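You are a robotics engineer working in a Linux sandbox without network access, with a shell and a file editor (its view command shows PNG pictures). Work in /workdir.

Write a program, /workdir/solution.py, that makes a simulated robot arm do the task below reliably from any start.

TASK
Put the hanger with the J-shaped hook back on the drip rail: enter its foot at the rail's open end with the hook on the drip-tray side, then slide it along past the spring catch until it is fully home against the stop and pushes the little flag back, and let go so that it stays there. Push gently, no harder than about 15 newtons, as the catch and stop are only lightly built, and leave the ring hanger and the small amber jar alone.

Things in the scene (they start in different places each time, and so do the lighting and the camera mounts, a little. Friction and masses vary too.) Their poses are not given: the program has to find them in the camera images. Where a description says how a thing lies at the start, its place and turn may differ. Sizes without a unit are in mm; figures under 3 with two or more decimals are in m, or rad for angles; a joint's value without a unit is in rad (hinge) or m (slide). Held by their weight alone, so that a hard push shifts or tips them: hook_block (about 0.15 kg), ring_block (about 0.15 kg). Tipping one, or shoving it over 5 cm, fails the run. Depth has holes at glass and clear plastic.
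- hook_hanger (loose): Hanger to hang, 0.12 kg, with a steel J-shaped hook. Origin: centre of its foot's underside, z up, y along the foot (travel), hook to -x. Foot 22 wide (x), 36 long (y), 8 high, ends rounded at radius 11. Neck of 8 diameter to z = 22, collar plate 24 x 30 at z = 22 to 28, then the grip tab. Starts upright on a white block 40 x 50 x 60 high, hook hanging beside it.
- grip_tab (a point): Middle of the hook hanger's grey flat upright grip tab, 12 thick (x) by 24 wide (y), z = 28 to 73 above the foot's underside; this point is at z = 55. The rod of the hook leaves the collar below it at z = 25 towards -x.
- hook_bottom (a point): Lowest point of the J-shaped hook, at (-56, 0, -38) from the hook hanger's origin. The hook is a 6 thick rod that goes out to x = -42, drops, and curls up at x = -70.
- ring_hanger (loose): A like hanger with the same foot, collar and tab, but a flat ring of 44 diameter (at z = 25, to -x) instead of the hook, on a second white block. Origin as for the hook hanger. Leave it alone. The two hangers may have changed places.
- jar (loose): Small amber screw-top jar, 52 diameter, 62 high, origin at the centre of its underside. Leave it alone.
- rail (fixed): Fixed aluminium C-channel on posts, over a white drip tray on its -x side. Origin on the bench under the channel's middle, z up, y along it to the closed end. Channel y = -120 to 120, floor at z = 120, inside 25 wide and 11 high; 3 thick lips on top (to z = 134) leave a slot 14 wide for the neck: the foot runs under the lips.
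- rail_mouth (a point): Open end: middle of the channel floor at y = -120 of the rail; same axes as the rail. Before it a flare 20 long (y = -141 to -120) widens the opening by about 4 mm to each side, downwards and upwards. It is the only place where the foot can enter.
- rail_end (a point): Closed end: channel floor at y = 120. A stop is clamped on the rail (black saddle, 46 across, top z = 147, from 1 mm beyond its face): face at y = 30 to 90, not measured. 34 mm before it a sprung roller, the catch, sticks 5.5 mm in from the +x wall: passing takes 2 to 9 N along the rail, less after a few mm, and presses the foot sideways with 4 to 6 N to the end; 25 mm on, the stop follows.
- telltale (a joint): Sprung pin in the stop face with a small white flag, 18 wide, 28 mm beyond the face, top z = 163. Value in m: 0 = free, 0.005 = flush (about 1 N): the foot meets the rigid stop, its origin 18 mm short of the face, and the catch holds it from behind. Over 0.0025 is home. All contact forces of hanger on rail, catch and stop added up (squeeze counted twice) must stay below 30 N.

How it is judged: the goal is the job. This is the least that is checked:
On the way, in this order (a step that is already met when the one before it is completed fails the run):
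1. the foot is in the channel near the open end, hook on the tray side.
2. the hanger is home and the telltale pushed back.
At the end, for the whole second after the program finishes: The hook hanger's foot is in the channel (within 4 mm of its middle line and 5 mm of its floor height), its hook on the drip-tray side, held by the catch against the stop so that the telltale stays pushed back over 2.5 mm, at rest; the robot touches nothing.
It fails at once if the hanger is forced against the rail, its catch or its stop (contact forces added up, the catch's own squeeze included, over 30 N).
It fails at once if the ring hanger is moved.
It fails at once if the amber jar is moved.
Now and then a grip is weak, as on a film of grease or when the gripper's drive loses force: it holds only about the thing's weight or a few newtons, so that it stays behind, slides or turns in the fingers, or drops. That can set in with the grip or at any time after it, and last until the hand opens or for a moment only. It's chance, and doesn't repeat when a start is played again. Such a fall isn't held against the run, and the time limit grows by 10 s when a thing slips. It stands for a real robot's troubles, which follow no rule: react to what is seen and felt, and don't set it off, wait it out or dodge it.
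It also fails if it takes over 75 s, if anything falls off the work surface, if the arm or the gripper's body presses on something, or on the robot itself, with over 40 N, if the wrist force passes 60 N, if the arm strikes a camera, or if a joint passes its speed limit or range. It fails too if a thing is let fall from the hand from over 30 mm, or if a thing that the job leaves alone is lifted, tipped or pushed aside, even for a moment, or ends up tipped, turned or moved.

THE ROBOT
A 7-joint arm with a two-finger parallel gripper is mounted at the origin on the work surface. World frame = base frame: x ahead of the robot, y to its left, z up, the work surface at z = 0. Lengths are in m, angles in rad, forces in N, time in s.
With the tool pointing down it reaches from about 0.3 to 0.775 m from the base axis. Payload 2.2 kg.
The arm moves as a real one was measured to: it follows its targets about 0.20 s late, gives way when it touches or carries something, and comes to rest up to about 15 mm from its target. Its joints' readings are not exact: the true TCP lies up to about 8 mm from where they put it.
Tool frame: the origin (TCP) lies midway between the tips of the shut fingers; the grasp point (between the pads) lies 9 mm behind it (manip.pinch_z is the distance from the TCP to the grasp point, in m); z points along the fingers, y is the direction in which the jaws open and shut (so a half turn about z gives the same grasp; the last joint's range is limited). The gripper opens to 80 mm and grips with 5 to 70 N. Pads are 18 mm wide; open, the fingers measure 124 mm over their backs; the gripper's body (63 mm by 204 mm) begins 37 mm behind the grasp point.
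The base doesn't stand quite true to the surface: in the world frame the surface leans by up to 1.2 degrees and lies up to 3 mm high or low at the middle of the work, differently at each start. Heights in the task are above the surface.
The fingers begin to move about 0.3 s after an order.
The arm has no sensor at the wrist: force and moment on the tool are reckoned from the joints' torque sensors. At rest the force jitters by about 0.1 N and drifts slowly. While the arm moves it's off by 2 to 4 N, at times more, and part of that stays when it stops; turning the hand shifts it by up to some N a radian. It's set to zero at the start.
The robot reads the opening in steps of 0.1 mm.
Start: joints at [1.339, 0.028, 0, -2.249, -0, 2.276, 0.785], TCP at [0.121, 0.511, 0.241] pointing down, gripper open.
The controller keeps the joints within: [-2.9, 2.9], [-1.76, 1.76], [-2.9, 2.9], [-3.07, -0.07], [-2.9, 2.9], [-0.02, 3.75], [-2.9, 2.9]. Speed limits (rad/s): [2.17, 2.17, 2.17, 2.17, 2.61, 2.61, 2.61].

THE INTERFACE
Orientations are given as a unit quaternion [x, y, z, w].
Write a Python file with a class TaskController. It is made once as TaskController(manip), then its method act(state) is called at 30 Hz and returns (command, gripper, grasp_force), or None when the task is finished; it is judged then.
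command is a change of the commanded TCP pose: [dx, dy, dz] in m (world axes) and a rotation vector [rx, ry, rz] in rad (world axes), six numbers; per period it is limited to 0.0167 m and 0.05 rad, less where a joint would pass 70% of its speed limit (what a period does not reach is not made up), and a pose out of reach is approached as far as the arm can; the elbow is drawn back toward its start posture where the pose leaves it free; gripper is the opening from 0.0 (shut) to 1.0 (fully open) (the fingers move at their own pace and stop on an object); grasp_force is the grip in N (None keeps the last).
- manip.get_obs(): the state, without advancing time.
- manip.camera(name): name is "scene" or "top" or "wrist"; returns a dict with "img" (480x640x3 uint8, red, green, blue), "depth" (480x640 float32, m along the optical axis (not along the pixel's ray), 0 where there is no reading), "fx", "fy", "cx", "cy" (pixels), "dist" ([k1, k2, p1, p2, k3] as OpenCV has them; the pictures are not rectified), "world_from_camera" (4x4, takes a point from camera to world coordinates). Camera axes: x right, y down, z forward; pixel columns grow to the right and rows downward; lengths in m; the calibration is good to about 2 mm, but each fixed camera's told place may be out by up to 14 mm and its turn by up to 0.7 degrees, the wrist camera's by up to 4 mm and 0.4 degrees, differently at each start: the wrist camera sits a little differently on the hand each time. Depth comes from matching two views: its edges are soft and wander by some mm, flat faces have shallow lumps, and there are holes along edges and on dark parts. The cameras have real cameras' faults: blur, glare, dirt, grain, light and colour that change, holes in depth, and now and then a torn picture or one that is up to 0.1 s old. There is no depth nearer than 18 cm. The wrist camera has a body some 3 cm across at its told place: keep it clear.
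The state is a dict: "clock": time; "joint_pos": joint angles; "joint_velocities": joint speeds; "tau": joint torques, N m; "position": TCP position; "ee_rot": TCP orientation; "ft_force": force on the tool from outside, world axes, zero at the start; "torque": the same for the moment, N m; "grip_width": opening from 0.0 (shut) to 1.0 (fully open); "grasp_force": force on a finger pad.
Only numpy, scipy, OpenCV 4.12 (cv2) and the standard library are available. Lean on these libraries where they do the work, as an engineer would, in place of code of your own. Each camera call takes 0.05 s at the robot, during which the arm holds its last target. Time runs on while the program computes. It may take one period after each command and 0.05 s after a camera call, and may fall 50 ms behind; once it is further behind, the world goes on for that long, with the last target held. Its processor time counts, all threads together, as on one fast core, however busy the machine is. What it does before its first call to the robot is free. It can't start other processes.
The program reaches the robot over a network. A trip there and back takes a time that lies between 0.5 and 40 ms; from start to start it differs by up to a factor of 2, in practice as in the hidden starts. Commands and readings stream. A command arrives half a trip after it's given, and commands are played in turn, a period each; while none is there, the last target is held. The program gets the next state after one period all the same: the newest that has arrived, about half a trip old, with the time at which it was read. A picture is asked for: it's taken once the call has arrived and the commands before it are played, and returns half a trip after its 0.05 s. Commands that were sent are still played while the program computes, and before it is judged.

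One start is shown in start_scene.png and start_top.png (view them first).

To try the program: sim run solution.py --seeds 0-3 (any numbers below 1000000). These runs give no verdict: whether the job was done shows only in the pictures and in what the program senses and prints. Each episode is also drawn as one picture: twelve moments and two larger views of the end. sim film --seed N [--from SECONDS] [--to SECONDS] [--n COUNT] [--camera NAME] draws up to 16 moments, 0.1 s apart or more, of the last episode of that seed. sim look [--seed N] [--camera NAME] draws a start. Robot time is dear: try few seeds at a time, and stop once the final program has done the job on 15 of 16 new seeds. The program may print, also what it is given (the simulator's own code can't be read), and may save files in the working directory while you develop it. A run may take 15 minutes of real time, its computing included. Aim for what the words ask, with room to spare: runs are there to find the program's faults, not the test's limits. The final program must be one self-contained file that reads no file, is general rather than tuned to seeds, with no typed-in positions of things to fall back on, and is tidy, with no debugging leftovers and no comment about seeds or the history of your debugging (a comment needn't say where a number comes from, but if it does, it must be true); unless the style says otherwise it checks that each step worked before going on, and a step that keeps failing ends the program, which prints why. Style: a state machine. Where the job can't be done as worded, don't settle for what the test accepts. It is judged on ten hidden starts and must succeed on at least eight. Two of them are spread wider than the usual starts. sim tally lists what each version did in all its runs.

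View /workdir/start_scene.png

View /workdir/start_top.png

```bash
cd /workdir; ls -la; sim --help; sim run --help; sim look --help; sim film --help; nproc; python3 -c "import numpy,scipy,cv2;print(numpy.__version__,scipy.__version__,cv2.__version__)"; pip list 2>/dev/null
```

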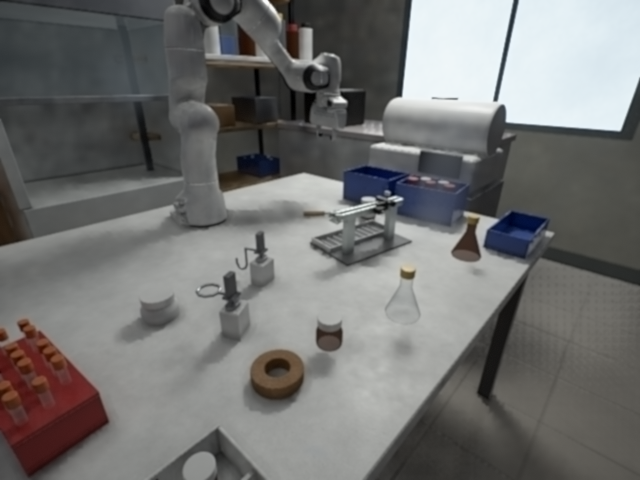

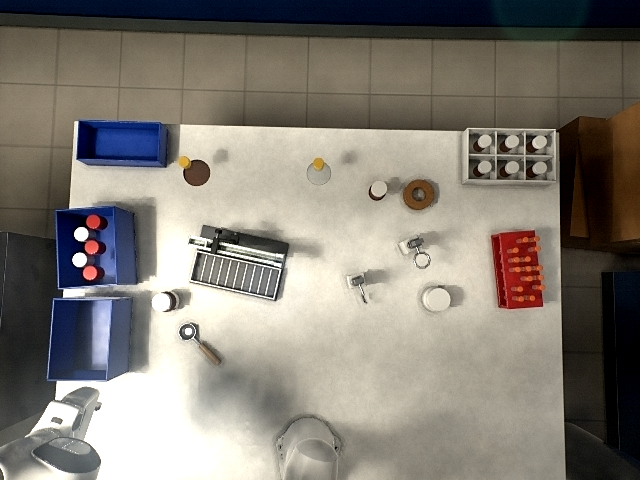

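```text
total 728
drwxr-xr-x  3 agent agent   4096 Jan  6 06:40 .
drwxr-xr-x 23 root  root    4096 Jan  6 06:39 ..
drwxr-xr-x  2 agent agent   4096 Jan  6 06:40 pics
-rw-r--r--  1 agent agent 293551 Jan  1  1970 start_scene.png
-rw-r--r--  1 agent agent 436870 Jan  1  1970 start_top.png
usage: sim [-h] {run,look,film,tally} ...

positional arguments:
  {run,look,film,tally}

options:
  -h, --help            show this help message and exit
usage: sim run [-h] [--seeds SEEDS] [--film] program

positional arguments:
  program

options:
  -h, --help     show this help message and exit
  --seeds SEEDS
  --film
usage: sim look [-h] [--seed SEED] [--camera CAMERA]

options:
  -h, --help       show this help message and exit
  --seed SEED
  --camera CAMERA
usage: sim film [-h] [--seed SEED] [--from START] [--to STOP] [--n N]
                [--camera CAMERA]

options:
  -h, --help       show this help message and exit
  --seed SEED
  --from START
  --to STOP
  --n N
  --camera CAMERA
4
2.3.5 1.16.1 4.12.0
```

```bash
cd /workdir; for s in 1 2 3 4 5 6; do sim look --seed $s --camera top; done; sim look --seed 1 --camera wrist; ls pics; sim tally
```

```text
picture: /workdir/pics/look_1.png
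picture: /workdir/pics/look_2.png
picture: /workdir/pics/look_3.png
picture: /workdir/pics/look_4.png
picture: /workdir/pics/look_5.png
picture: /workdir/pics/look_6.png
picture: /workdir/pics/look_7.png
look_1.png
look_2.png
look_3.png
look_4.png
look_5.png
look_6.png
look_7.png
no runs yet
```

```bash
cd /workdir; python3 -c "
import cv2,numpy as np
im=[cv2.imread(f'pics/look_{i}.png') for i in range(1,8)]
print([i.shape for i in im])
cv2.imwrite('m.png',np.vstack([np.hstack(im[0:3]),np.hstack(im[3:6])]))"
```

View /workdir/m.png

View /workdir/pics/look_7.png

```text
[(480, 640, 3), (480, 640, 3), (480, 640, 3), (480, 640, 3), (480, 640, 3), (480, 640, 3), (480, 640, 3)]
```

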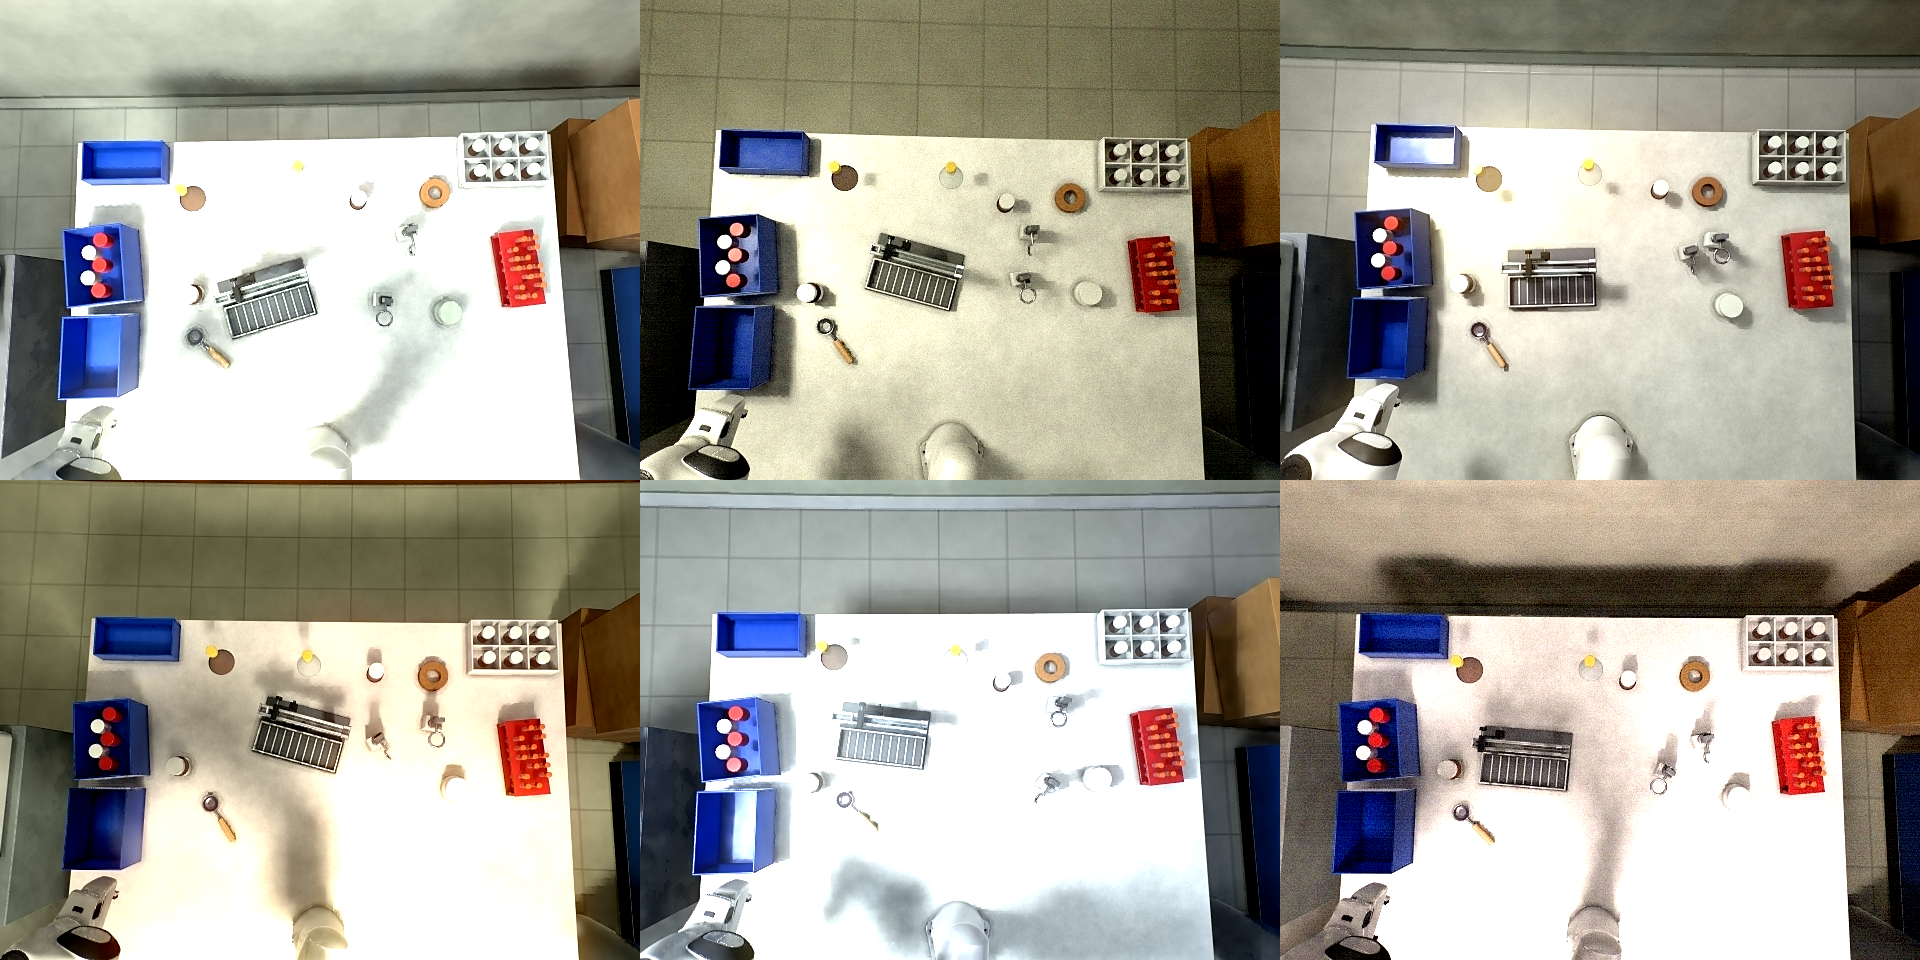

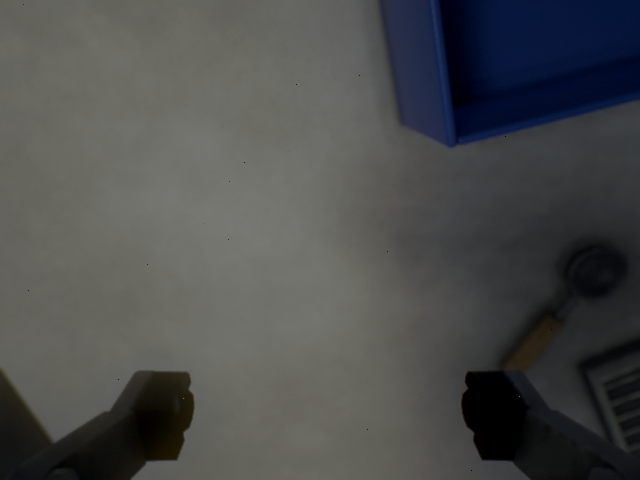

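```bash
cd /workdir; mkdir -p data dev; cat > dev/cap.py <<'E'
import pickle,time,os,numpy as np
class TaskController:
    def __init__(s,m): s.m=m
    def act(s,st):
        d={n:[s.m.camera(n) for _ in range(3)] for n in('top','scene','wrist')}
        d['st']=st
        n=len([f for f in os.listdir('/workdir/data') if f.startswith('cap')])
        pickle.dump(d,open(f'/workdir/data/cap{n}.pkl','wb'))
        print(n,s.m.pinch_z,st if n==0 else '', [a for a in dir(s.m) if a[0]!='_'])
        return None
E
time sim run dev/cap.py --seeds 0; ls data
```

```text
seed 0: ran (1.93 s)
  peaks (forces smoothed over 0.04 s; joint_speed as a share of its limit): {'wrist_N': 0.03, 'joint_speed': 0.0}
  printed:
    0 0.0088 {'clock': 0.0, 'joint_pos': array([ 1.33889834e+00,  2.82398204e-02,  1.03038813e-04, -2.24904148e+00,
           -1.05990526e-07,  2.27618137e+00,  7.85402971e-01]), 'joint_velocities': array([-0.00209008, -0.00048904, -0.00184114, -0.00029437,  0.00088926,
            0.00344807,  0.00044878]), 'tau': array([-8.93148854e-02, -2.94725301e+01, -5.69588033e-02,  2.08486942e+01,
            4.73731997e-01,  2.26714793e+00,  2.35415142e-02]), 'position': array([0.12055789, 0.51075834, 0.24072235]), 'ee_rot': array([ 7.84133356e-01,  6.20592118e-01, -4.32123286e-04,  3.40198754e-04]), 'ft_force': array([0., 0., 0.]), 'torque': array([-0.00170309, -0.00110162, -0.00256172]), 'grasp_force': 0.0, 'grip_width': 1.000136645962733} ['MotionError', 'camera', 'get_obs', 'pinch_z']
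1 run
cap0.pkl

real	0m15.047s
user	0m0.044s
sys	0m0.004s
```

```bash
cd /workdir; sim run dev/cap.py --seeds 1-7 | grep -v peaks; cat > dev/u.py <<'E'
import pickle,numpy as np,cv2
from scipy.spatial.transform import Rotation as Rot
np.set_printoptions(precision=4,suppress=True,linewidth=160)
def load(f): return pickle.load(open(f,'rb'))
def cloud(c):
    K=np.array([[c['fx'],0,c['cx']],[0,c['fy'],c['cy']],[0,0,1]])
    u,v=np.meshgrid(np.arange(640.),np.arange(480.))
    n=cv2.undistortPoints(np.stack([u,v],-1).reshape(-1,1,2),K,np.array(c['dist'])).reshape(480,640,2)
    P=np.dstack([n,np.ones((480,640))])*c['depth'][...,None]
    T=np.array(c['world_from_camera'])
    W=P@T[:3,:3].T+T[:3,3]; W[c['depth']<=0]=np.nan
    return W
def col(z,lo,hi):
    o=cv2.applyColorMap(np.uint8(np.clip(np.nan_to_num((z-lo)/(hi-lo)),0,1)*255),cv2.COLORMAP_TURBO); o[np.isnan(z)]=0; return o
E
cat > dev/v.py <<'E'
from u import *
d=load('data/cap0.pkl')
for n in('top','scene','wrist'):
    c=d[n][0]; print(n,{k:v for k,v in c.items() if k not in('img','depth')})
st=d['st'];T=np.eye(4);T[:3,:3]=Rot.from_quat(st['ee_rot']).as_matrix();T[:3,3]=st['position']
print(T);print(np.linalg.inv(T)@d['wrist'][0]['world_from_camera'])
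rows=[]
for i in (0,1,2):
  d=load(f'data/cap{i}.pkl')
  c=d['top'][0];W=cloud(c)
  a=cv2.resize(col(W[...,2],-.02,.18)[160:360,150:480],None,fx=3,fy=3,interpolation=0)
  b=cv2.resize(c['img'][160:360,150:480,::-1],None,fx=3,fy=3,interpolation=0)
  rows.append(np.hstack([a,b]))
cv2.imwrite('m.png',np.vstack(rows))
E
python3 dev/v.py
```

View /workdir/m.png

```text
seed 1: ran (2.01 s)
  printed:
    2 0.0088  ['MotionError', 'camera', 'get_obs', 'pinch_z']
seed 2: ran (1.99 s)
  printed:
    4 0.0088  ['MotionError', 'camera', 'get_obs', 'pinch_z']
seed 3: ran (1.92 s)
  printed:
    1 0.0088  ['MotionError', 'camera', 'get_obs', 'pinch_z']
seed 4: ran (1.94 s)
  printed:
    3 0.0088  ['MotionError', 'camera', 'get_obs', 'pinch_z']
seed 5: ran (1.97 s)
  printed:
    5 0.0088  ['MotionError', 'camera', 'get_obs', 'pinch_z']
seed 6: ran (1.99 s)
  printed:
    6 0.0088  ['MotionError', 'camera', 'get_obs', 'pinch_z']
seed 7: ran (1.95 s)
  printed:
    7 0.0088  ['MotionError', 'camera', 'get_obs', 'pinch_z']
7 run
top {'fx': 405.6, 'fy': 405.6, 'cx': 321.8, 'cy': 253.4, 'dist': array([0.028, 0.   , 0.   , 0.   , 0.   ]), 'world_from_camera': array([[-0.013 , -0.996 ,  0.0879,  0.4743],
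       [-0.9999,  0.0138,  0.0085, -0.0314],
       [-0.0096, -0.0877, -0.9961,  1.2374],
       [ 0.    ,  0.    ,  0.    ,  1.    ]])}
scene {'fx': 349.69333333333327, 'fy': 349.48, 'cx': 320.84666666666664, 'cy': 244.40666666666667, 'dist': array([0., 0., 0., 0., 0.]), 'world_from_camera': array([[ 0.7655,  0.2789, -0.5798,  1.0577],
       [ 0.6433, -0.3189,  0.696 , -0.6083],
       [ 0.0092, -0.9058, -0.4235,  0.4658],
       [ 0.    ,  0.    ,  0.    ,  1.    ]])}
wrist {'fx': 392.94, 'fy': 392.35, 'cx': 317.83, 'cy': 243.05, 'dist': array([-0.0512,  0.0624,  0.0004,  0.0016, -0.0219]), 'world_from_camera': array([[ 0.9733, -0.2134, -0.0848,  0.1339],
       [-0.2296, -0.9044, -0.3596,  0.5913],
       [ 0.0001,  0.3695, -0.9292,  0.3327],
       [ 0.    ,  0.    ,  0.    ,  1.    ]])}
[[ 0.2297  0.9733 -0.0003  0.1206]
 [ 0.9733 -0.2297 -0.0011  0.5108]
 [-0.0011 -0.     -1.      0.2407]
 [ 0.      0.      0.      1.    ]]
[[ 0.0001 -0.9297 -0.3684  0.0814]
 [ 1.      0.0001  0.0001 -0.0055]
 [-0.0001 -0.3684  0.9297 -0.092 ]
 [ 0.      0.      0.      1.    ]]
```

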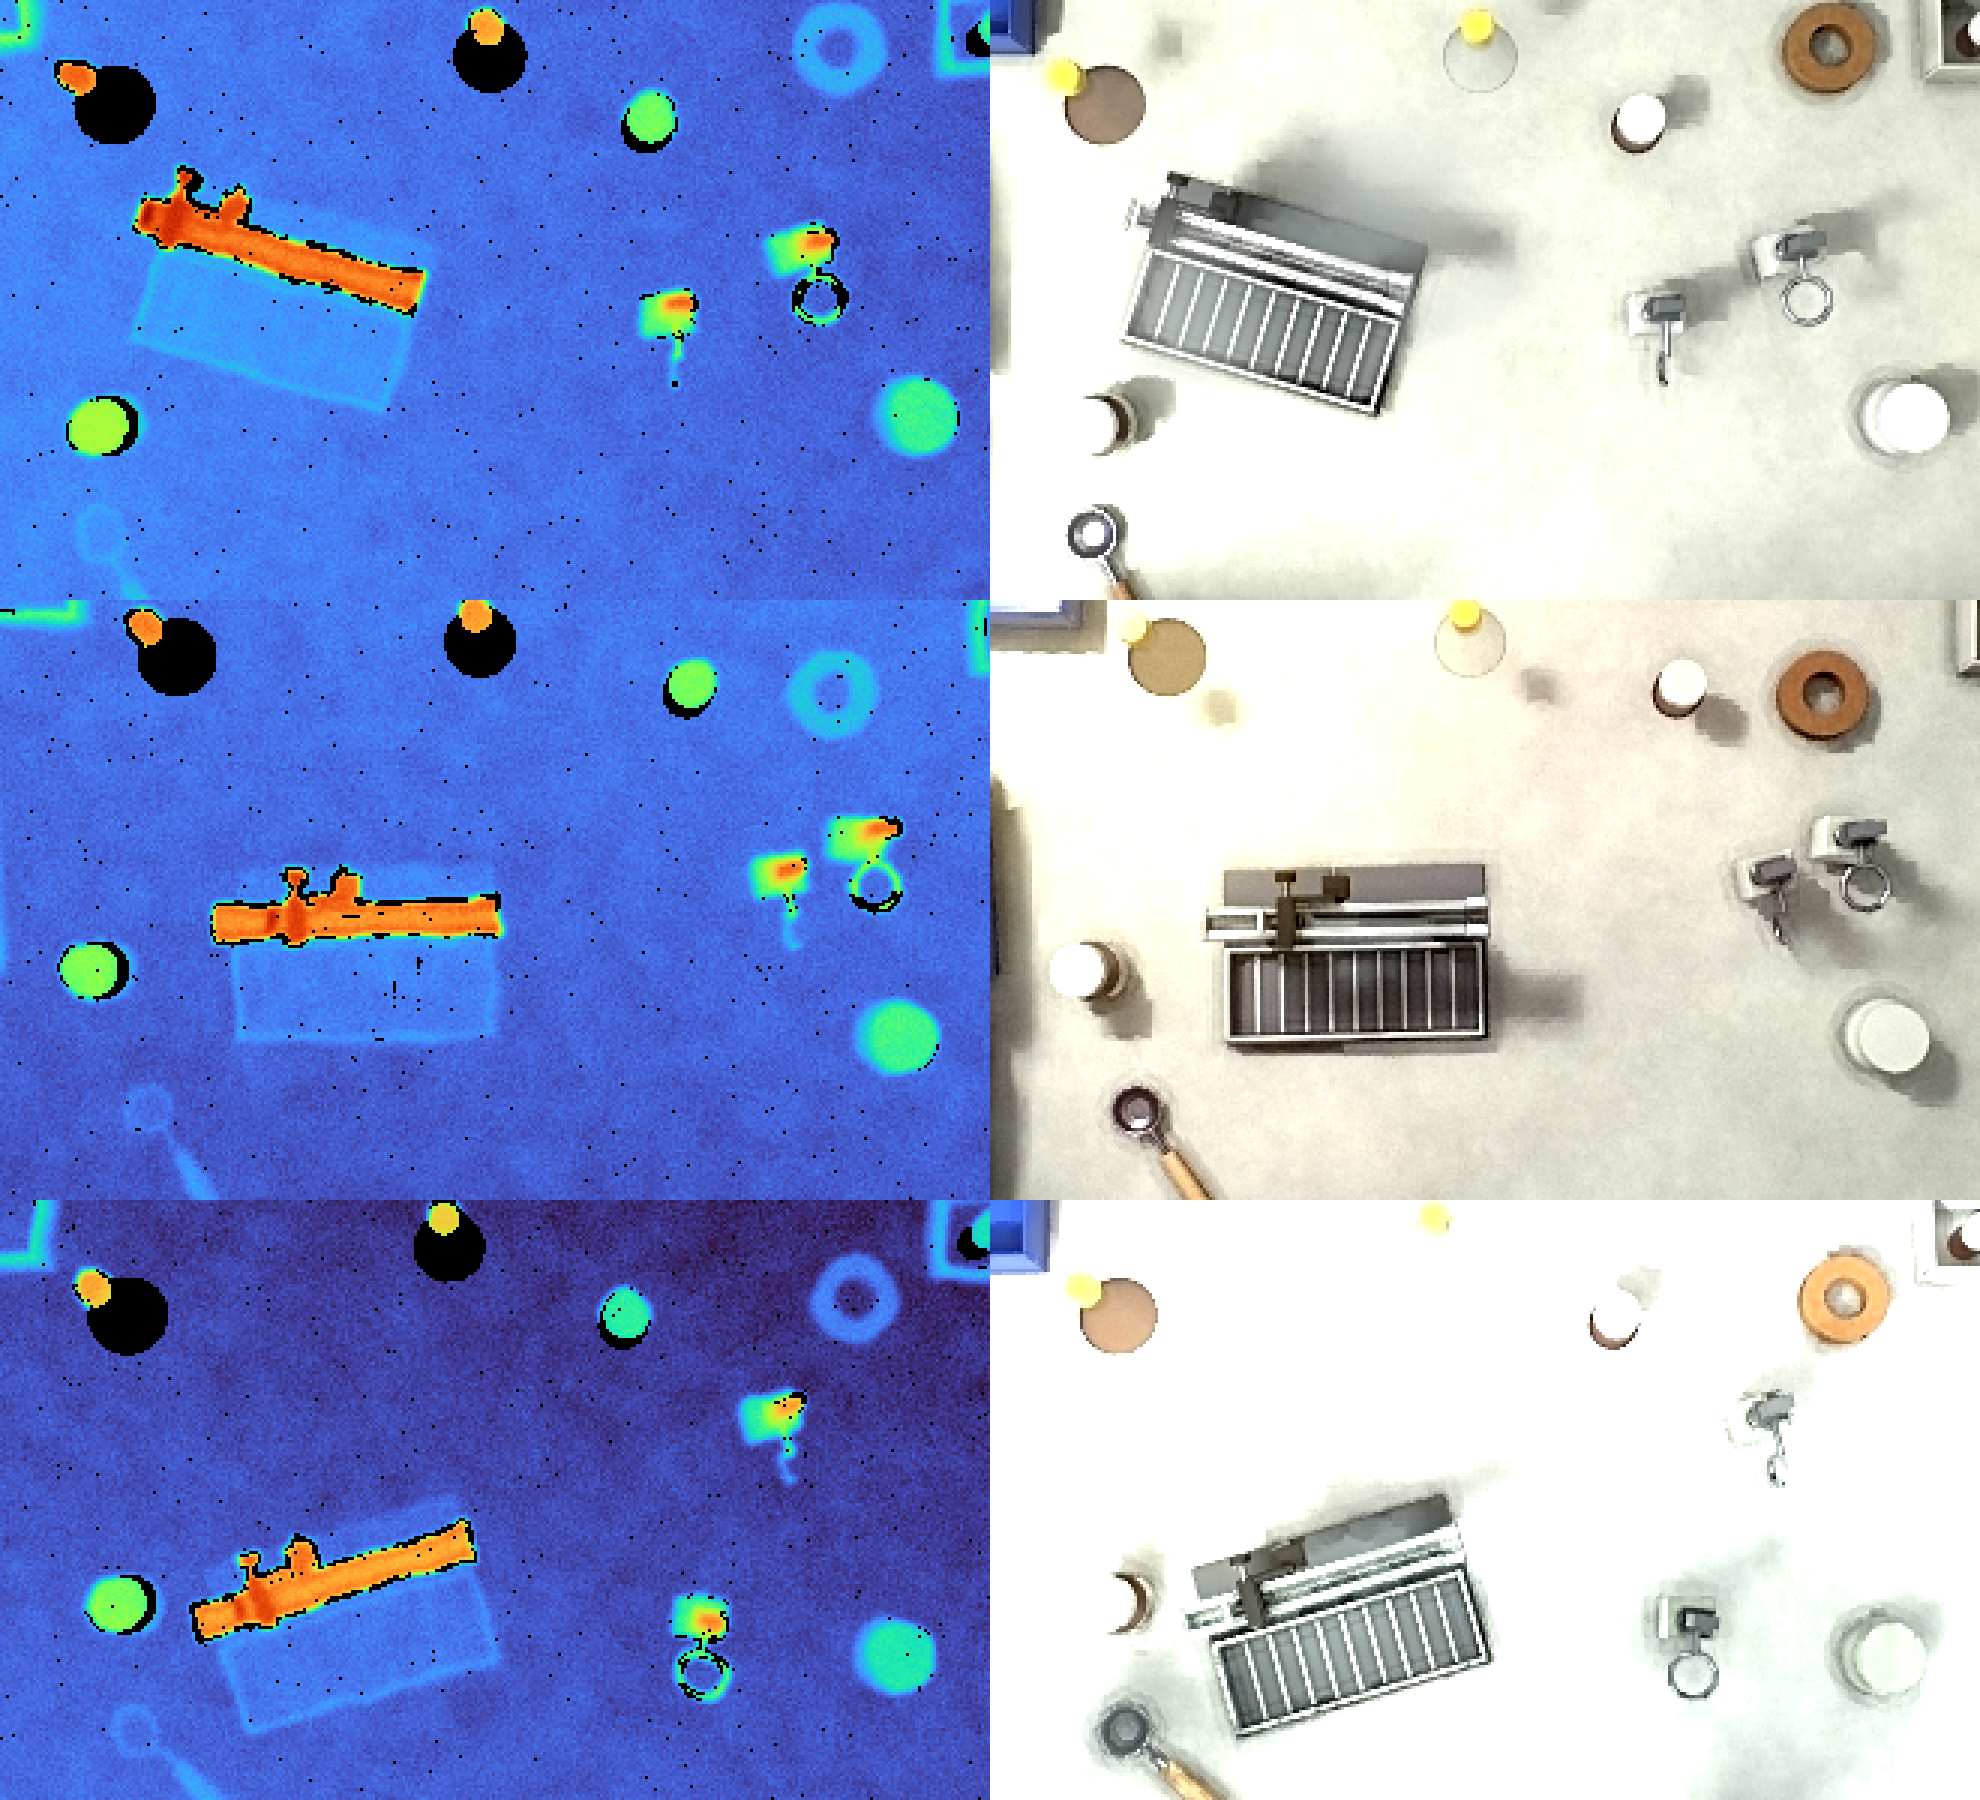

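```bash
cd /workdir; cat > dev/v.py <<'E'
from u import *
from scipy import ndimage as ndi
rows=[]
for i in range(8):
  d=load(f'data/cap{i}.pkl')
  c=dict(d['top'][0]); D=np.array([k['depth'] for k in d['top']]); print(np.std(D[0]-D[1],where=(D[0]>0)&(D[1]>0)&(abs(D[0]-D[1])<.02)))
  W=cloud(c).reshape(-1,3);W=W[np.isfinite(W[:,0])]
  W=W[(W[:,0]>.2)&(W[:,0]<.85)&(abs(W[:,1])<.5)]
  A=np.c_[W[:,:2],np.ones(len(W))];k=abs(W[:,2])<.04
  for t in(.015,.008,.005,.005):
    p=np.linalg.lstsq(A[k],W[k,2],rcond=None)[0];h=W[:,2]-A@p;k=abs(h)<t
  print(i,p,h[k].std())
  m=np.full((220,340),np.nan);o=np.argsort(h)
  m[((.85-W[o,0])/.003).astype(int),((.5-W[o,1])/.003).astype(int)]=h[o]
  rows.append(cv2.resize(col(m,-.01,.17),None,fx=2,fy=2,interpolation=0))
  lab,n=ndi.label(ndi.binary_closing(m>.105,iterations=2))
  for j in range(1,n+1):
    r,cc=np.nonzero(lab==j)
    if len(r)>5: print('   ',len(r),round(.85-r.mean()*.003,3),round(.5-cc.mean()*.003,3),np.nanmax(m[lab==j]).round(3))
rows.append(rows[0]*0)
cv2.imwrite('m.png',np.vstack([np.hstack(rows[i:i+3]) for i in(0,3,6)]))
E
python3 dev/v.py
```

View /workdir/m.png

```text
0.0057599377
0 [-0.0037  0.0135  0.0094] 0.0023034341147522767
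    66 0.815 0.005 0.12
    75 0.77 0.385 0.13
    1009 0.607 0.205 0.161
    36 0.607 -0.299 0.133
    32 0.552 -0.17 0.133
    104 0.216 0.481 0.378
0.005625047
1 [ 0.0167 -0.0013 -0.0044] 0.0023555671791415504
    72 0.802 0.045 0.122
    75 0.784 0.358 0.126
    32 0.605 -0.339 0.131
    40 0.567 -0.255 0.133
    996 0.513 0.154 0.16
    86 0.211 0.477 0.391
0.005494932
2 [-0.0205  0.0093  0.0065] 0.0023459444752106377
    66 0.818 0.068 0.12
    86 0.756 0.403 0.13
    38 0.628 -0.253 0.134
    965 0.474 0.182 0.154
    20 0.492 0.255 0.141
    32 0.428 -0.173 0.135
    12 0.204 0.489 0.333
0.005985441
3 [-0.0158 -0.0025  0.0029] 0.002359705061597565
    71 0.805 0.322 0.129
    72 0.797 0.044 0.117
    1006 0.61 0.06 0.156
    41 0.611 -0.33 0.134
    31 0.557 -0.16 0.13
    47 0.209 0.483 0.376
0.0059074527
4 [0.0073 0.0163 0.0075] 0.002317759189384005
    61 0.824 0.02 0.118
    70 0.816 0.348 0.131
    31 0.652 -0.219 0.132
    26 0.617 0.183 0.148
    994 0.562 0.117 0.156
    34 0.515 -0.195 0.133
    107 0.215 0.48 0.381
0.005813082
5 [-0.0011  0.0179 -0.01  ] 0.002336367203778467
    73 0.811 0.372 0.131
    67 0.8 -0.002 0.119
    45 0.649 -0.315 0.133
    1021 0.601 0.214 0.158
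    30 0.417 -0.27 0.135
    66 0.211 0.482 0.377
0.0050400393
6 [-0.0126 -0.0052  0.0099] 0.0023330250433132122
    68 0.779 0.015 0.119
    87 0.771 0.389 0.131
    982 0.537 0.213 0.157
    29 0.569 -0.316 0.135
    36 0.469 -0.215 0.134
    38 0.206 0.482 0.343
0.00582225
7 [ 0.0182  0.0156 -0.0111] 0.0023372955889091216
    67 0.83 0.051 0.121
    80 0.757 0.333 0.127
    973 0.539 0.238 0.158
    30 0.474 -0.25 0.134
    41 0.436 -0.152 0.135
    47 0.206 0.478 0.348
```

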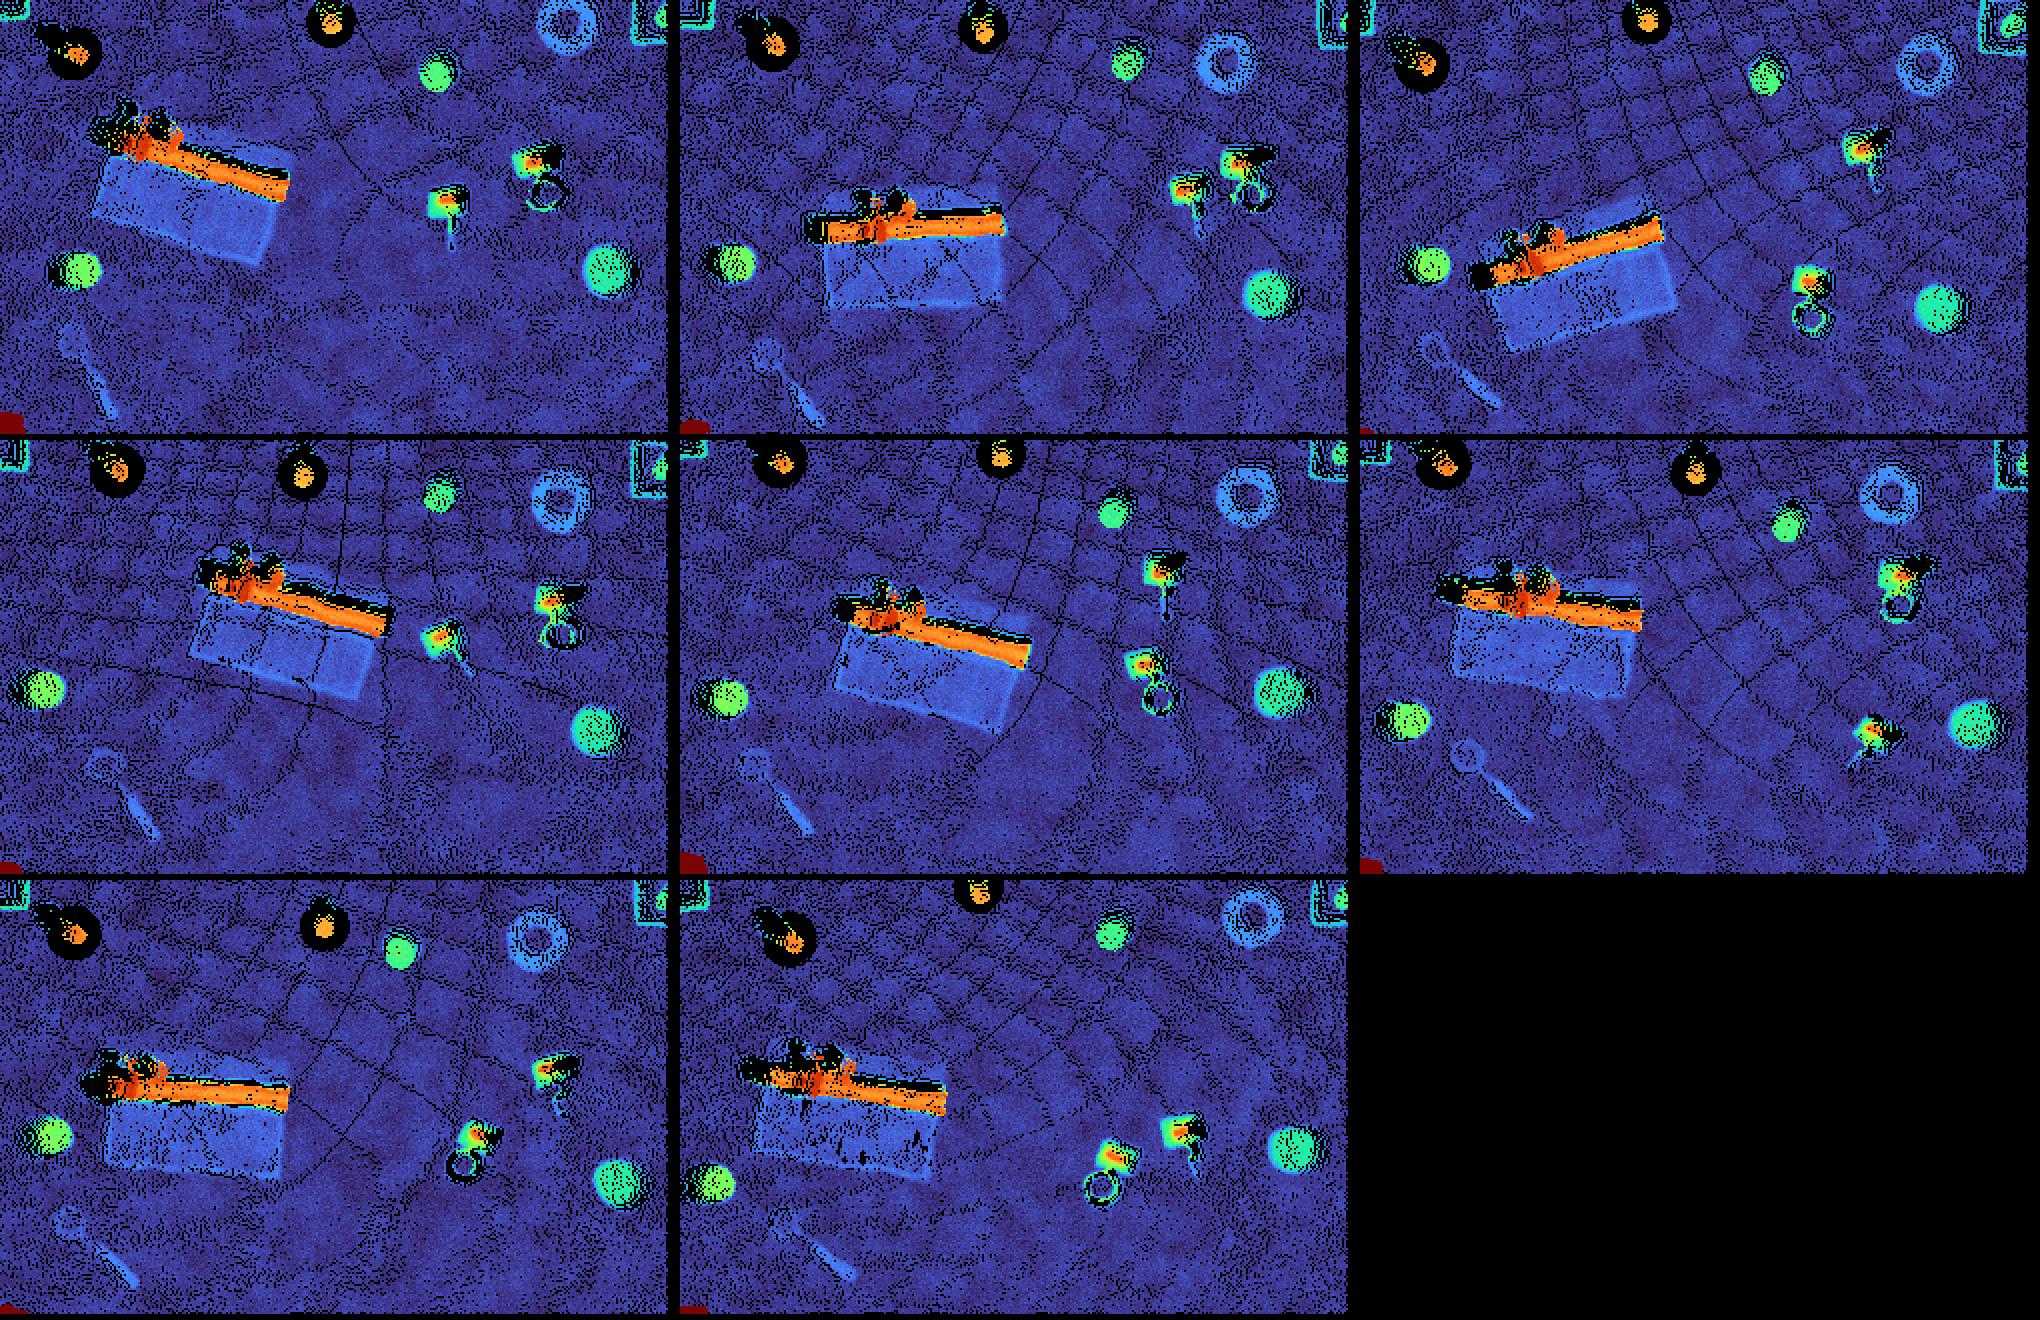

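```bash
cd /workdir; cat > dev/ex.py <<'E'
import pickle,numpy as np,cv2
from scipy.spatial.transform import Rotation as Rot
def down(yaw): return Rot.from_euler('z',yaw+np.pi/2)*Rot.from_euler('x',np.pi)
class TaskController:
    def __init__(s,m): s.m=m; s.g=s.run(); s.log=[]; s.pics=[]; s.p=None; s.grip=1.; s.f=40
    def act(s,st):
        s.st=st
        if s.p is None: s.p=np.array(st['position']); s.R=Rot.from_quat(st['ee_rot'])
        try: p,R=next(s.g)
        except StopIteration:
            pickle.dump((s.log,s.pics),open('/workdir/data/ex.pkl','wb')); return None
        c=np.r_[p-s.p,(R*s.R.inv()).as_rotvec()]; s.p,s.R=p,R
        s.log.append(dict(st,cp=p.copy(),cq=R.as_quat()))
        return c,s.grip,s.f
    def move(s,p,R,T):
        p0,R0=s.p.copy(),s.R; rv=(R*R0.inv()).as_rotvec(); n=int(T*30)
        for i in range(1,n+1):
            u=i/n;u=u*u*(3-2*u); yield p0+(np.array(p)-p0)*u,Rot.from_rotvec(rv*u)*R0
    def wait(s,T):
        for i in range(int(T*30)): yield s.p,s.R
    def servo(s,p,R,T):
        for i in range(int(T*30)):
            e=np.array(p)-s.st['position']; r=(R*Rot.from_quat(s.st['ee_rot']).inv()).as_rotvec()
            yield s.p+e*.07,Rot.from_rotvec(r*.07)*s.R
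    def pic(s,n):
        c=s.m.camera('wrist'); s.pics.append((n,c,s.m.get_obs())); return c
    def run(s):
        R=down(0.05)
        yield from s.move([.55,.1,.30],down(0),2.5)
        yield from s.wait(.6); s.pic('a')
        yield from s.move([.552,-.17,.24],R,1.5)
        yield from s.wait(1); c=s.pic('h')
        K=np.array([[c['fx'],0,c['cx']],[0,c['fy'],c['cy']],[0,0,1]])
        v,u=np.nonzero(c['depth'][::2,::2]>0);v*=2;u*=2
        n=cv2.undistortPoints(np.c_[u,v].astype(float)[:,None],K,c['dist'])[:,0]
        T=c['world_from_camera'];W=(np.c_[n,np.ones(len(n))]*c['depth'][v,u][:,None])@T[:3,:3].T+T[:3,3]
        W=W[np.hypot(W[:,0]-.552,W[:,1]+.17)<.04]; z=np.percentile(W[:,2],99); t=W[W[:,2]>z-.004]; print(z,t.mean(0),len(t)); t=t.mean(0)
        g=np.r_[t[:2],t[2]-.032]
        yield from s.move(g+[0,0,.05],R,1)
        yield from s.wait(.3)
        yield from s.servo(g+[0,0,.05],R,1.5); s.pic('pre')
        s.grip=.5
        yield from s.move(s.p-[0,0,.05],R,1)
        yield from s.wait(.3)
        yield from s.servo(g,R,1.); s.pic('at')
        s.grip=0
        yield from s.wait(1.2); s.pic('shut')
        yield from s.move(s.p+[0,0,.1],s.R,1)
        yield from s.wait(.5); s.pic('lift')
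        R=down(-.3); ax=np.array([np.sin(.3),np.cos(.3),0]); m=np.array([.566,.075,0])
        yield from s.move(m+ax*.06+[0,0,.28],R,1.5)
        yield from s.wait(.7); s.pic('r1')
        yield from s.move(m-ax*.04+[0,0,.22],R,1.)
        yield from s.wait(.7); s.pic('r2')
        yield from s.move(m-ax*.05+[0,0,.17],R,1.)
        yield from s.wait(.3)
        yield from s.servo(m-ax*.05+[0,0,.17],R,1.); s.pic('r3')
        for a in(np.array([.01,0,0]),np.array([0,-.01,0]),np.array([0,0,.01])):
            yield from s.move(s.p+a,s.R,1.)
            yield from s.wait(.3)
            yield from s.move(s.p-a,s.R,1.)
            yield from s.wait(.3)
E
sim run dev/ex.py --seeds 0; cat > dev/v.py <<'E'
from u import *
log,pics=load('data/ex.pkl')
im=[]
for n,c,st in pics:
    print(n,st['position'],st['grip_width']*80,st['ft_force'])
    im.append(c['img'][...,::-1])
    if n in('a','h','r1'): im.append(col(cloud(c)[...,2],0,.17))
cv2.imwrite('m.png',np.vstack([np.hstack(im[i:i+3]) for i in(0,3,6,9)]))
E
python3 dev/v.py
```

View /workdir/m.png

```text
seed 0: ran (29.34 s)
  peaks (forces smoothed over 0.04 s; joint_speed as a share of its limit): {'wrist_N': 1.95, 'joint_speed': 0.34}
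  printed:
    0.13928887261132555 [ 0.54757559 -0.17713373  0.13827205] 194
seed 0 drawn, picture: /workdir/pics/film_9_0.png
1 run
a [0.5473 0.0993 0.297 ] 80.01093167701865 [-1.735  -0.1159 -1.5294]
h [ 0.5467 -0.1667  0.2381] 80.01093167701865 [-4.213  -0.6646 -0.2019]
pre [ 0.5491 -0.1771  0.1543] 80.01093167701865 [-2.6993  1.9363 -0.5292]
at [ 0.5462 -0.1766  0.1061] 39.93540372670808 [-3.2015 -0.2884  0.8392]
shut [ 0.5473 -0.1771  0.1059] 11.770434782608696 [-4.0911 -0.1682  0.789 ]
lift [ 0.5547 -0.1789  0.1986] 11.770434782608696 [-4.6763 -0.0089 -2.1436]
r1 [0.5803 0.1321 0.2748] 11.770434782608696 [-0.6075  0.7231 -2.2619]
r2 [0.5575 0.0371 0.2133] 11.770434782608696 [-0.653  -0.6362 -3.127 ]
r3 [0.5527 0.0266 0.1684] 11.770434782608696 [ 0.443   0.704  -1.4251]
```

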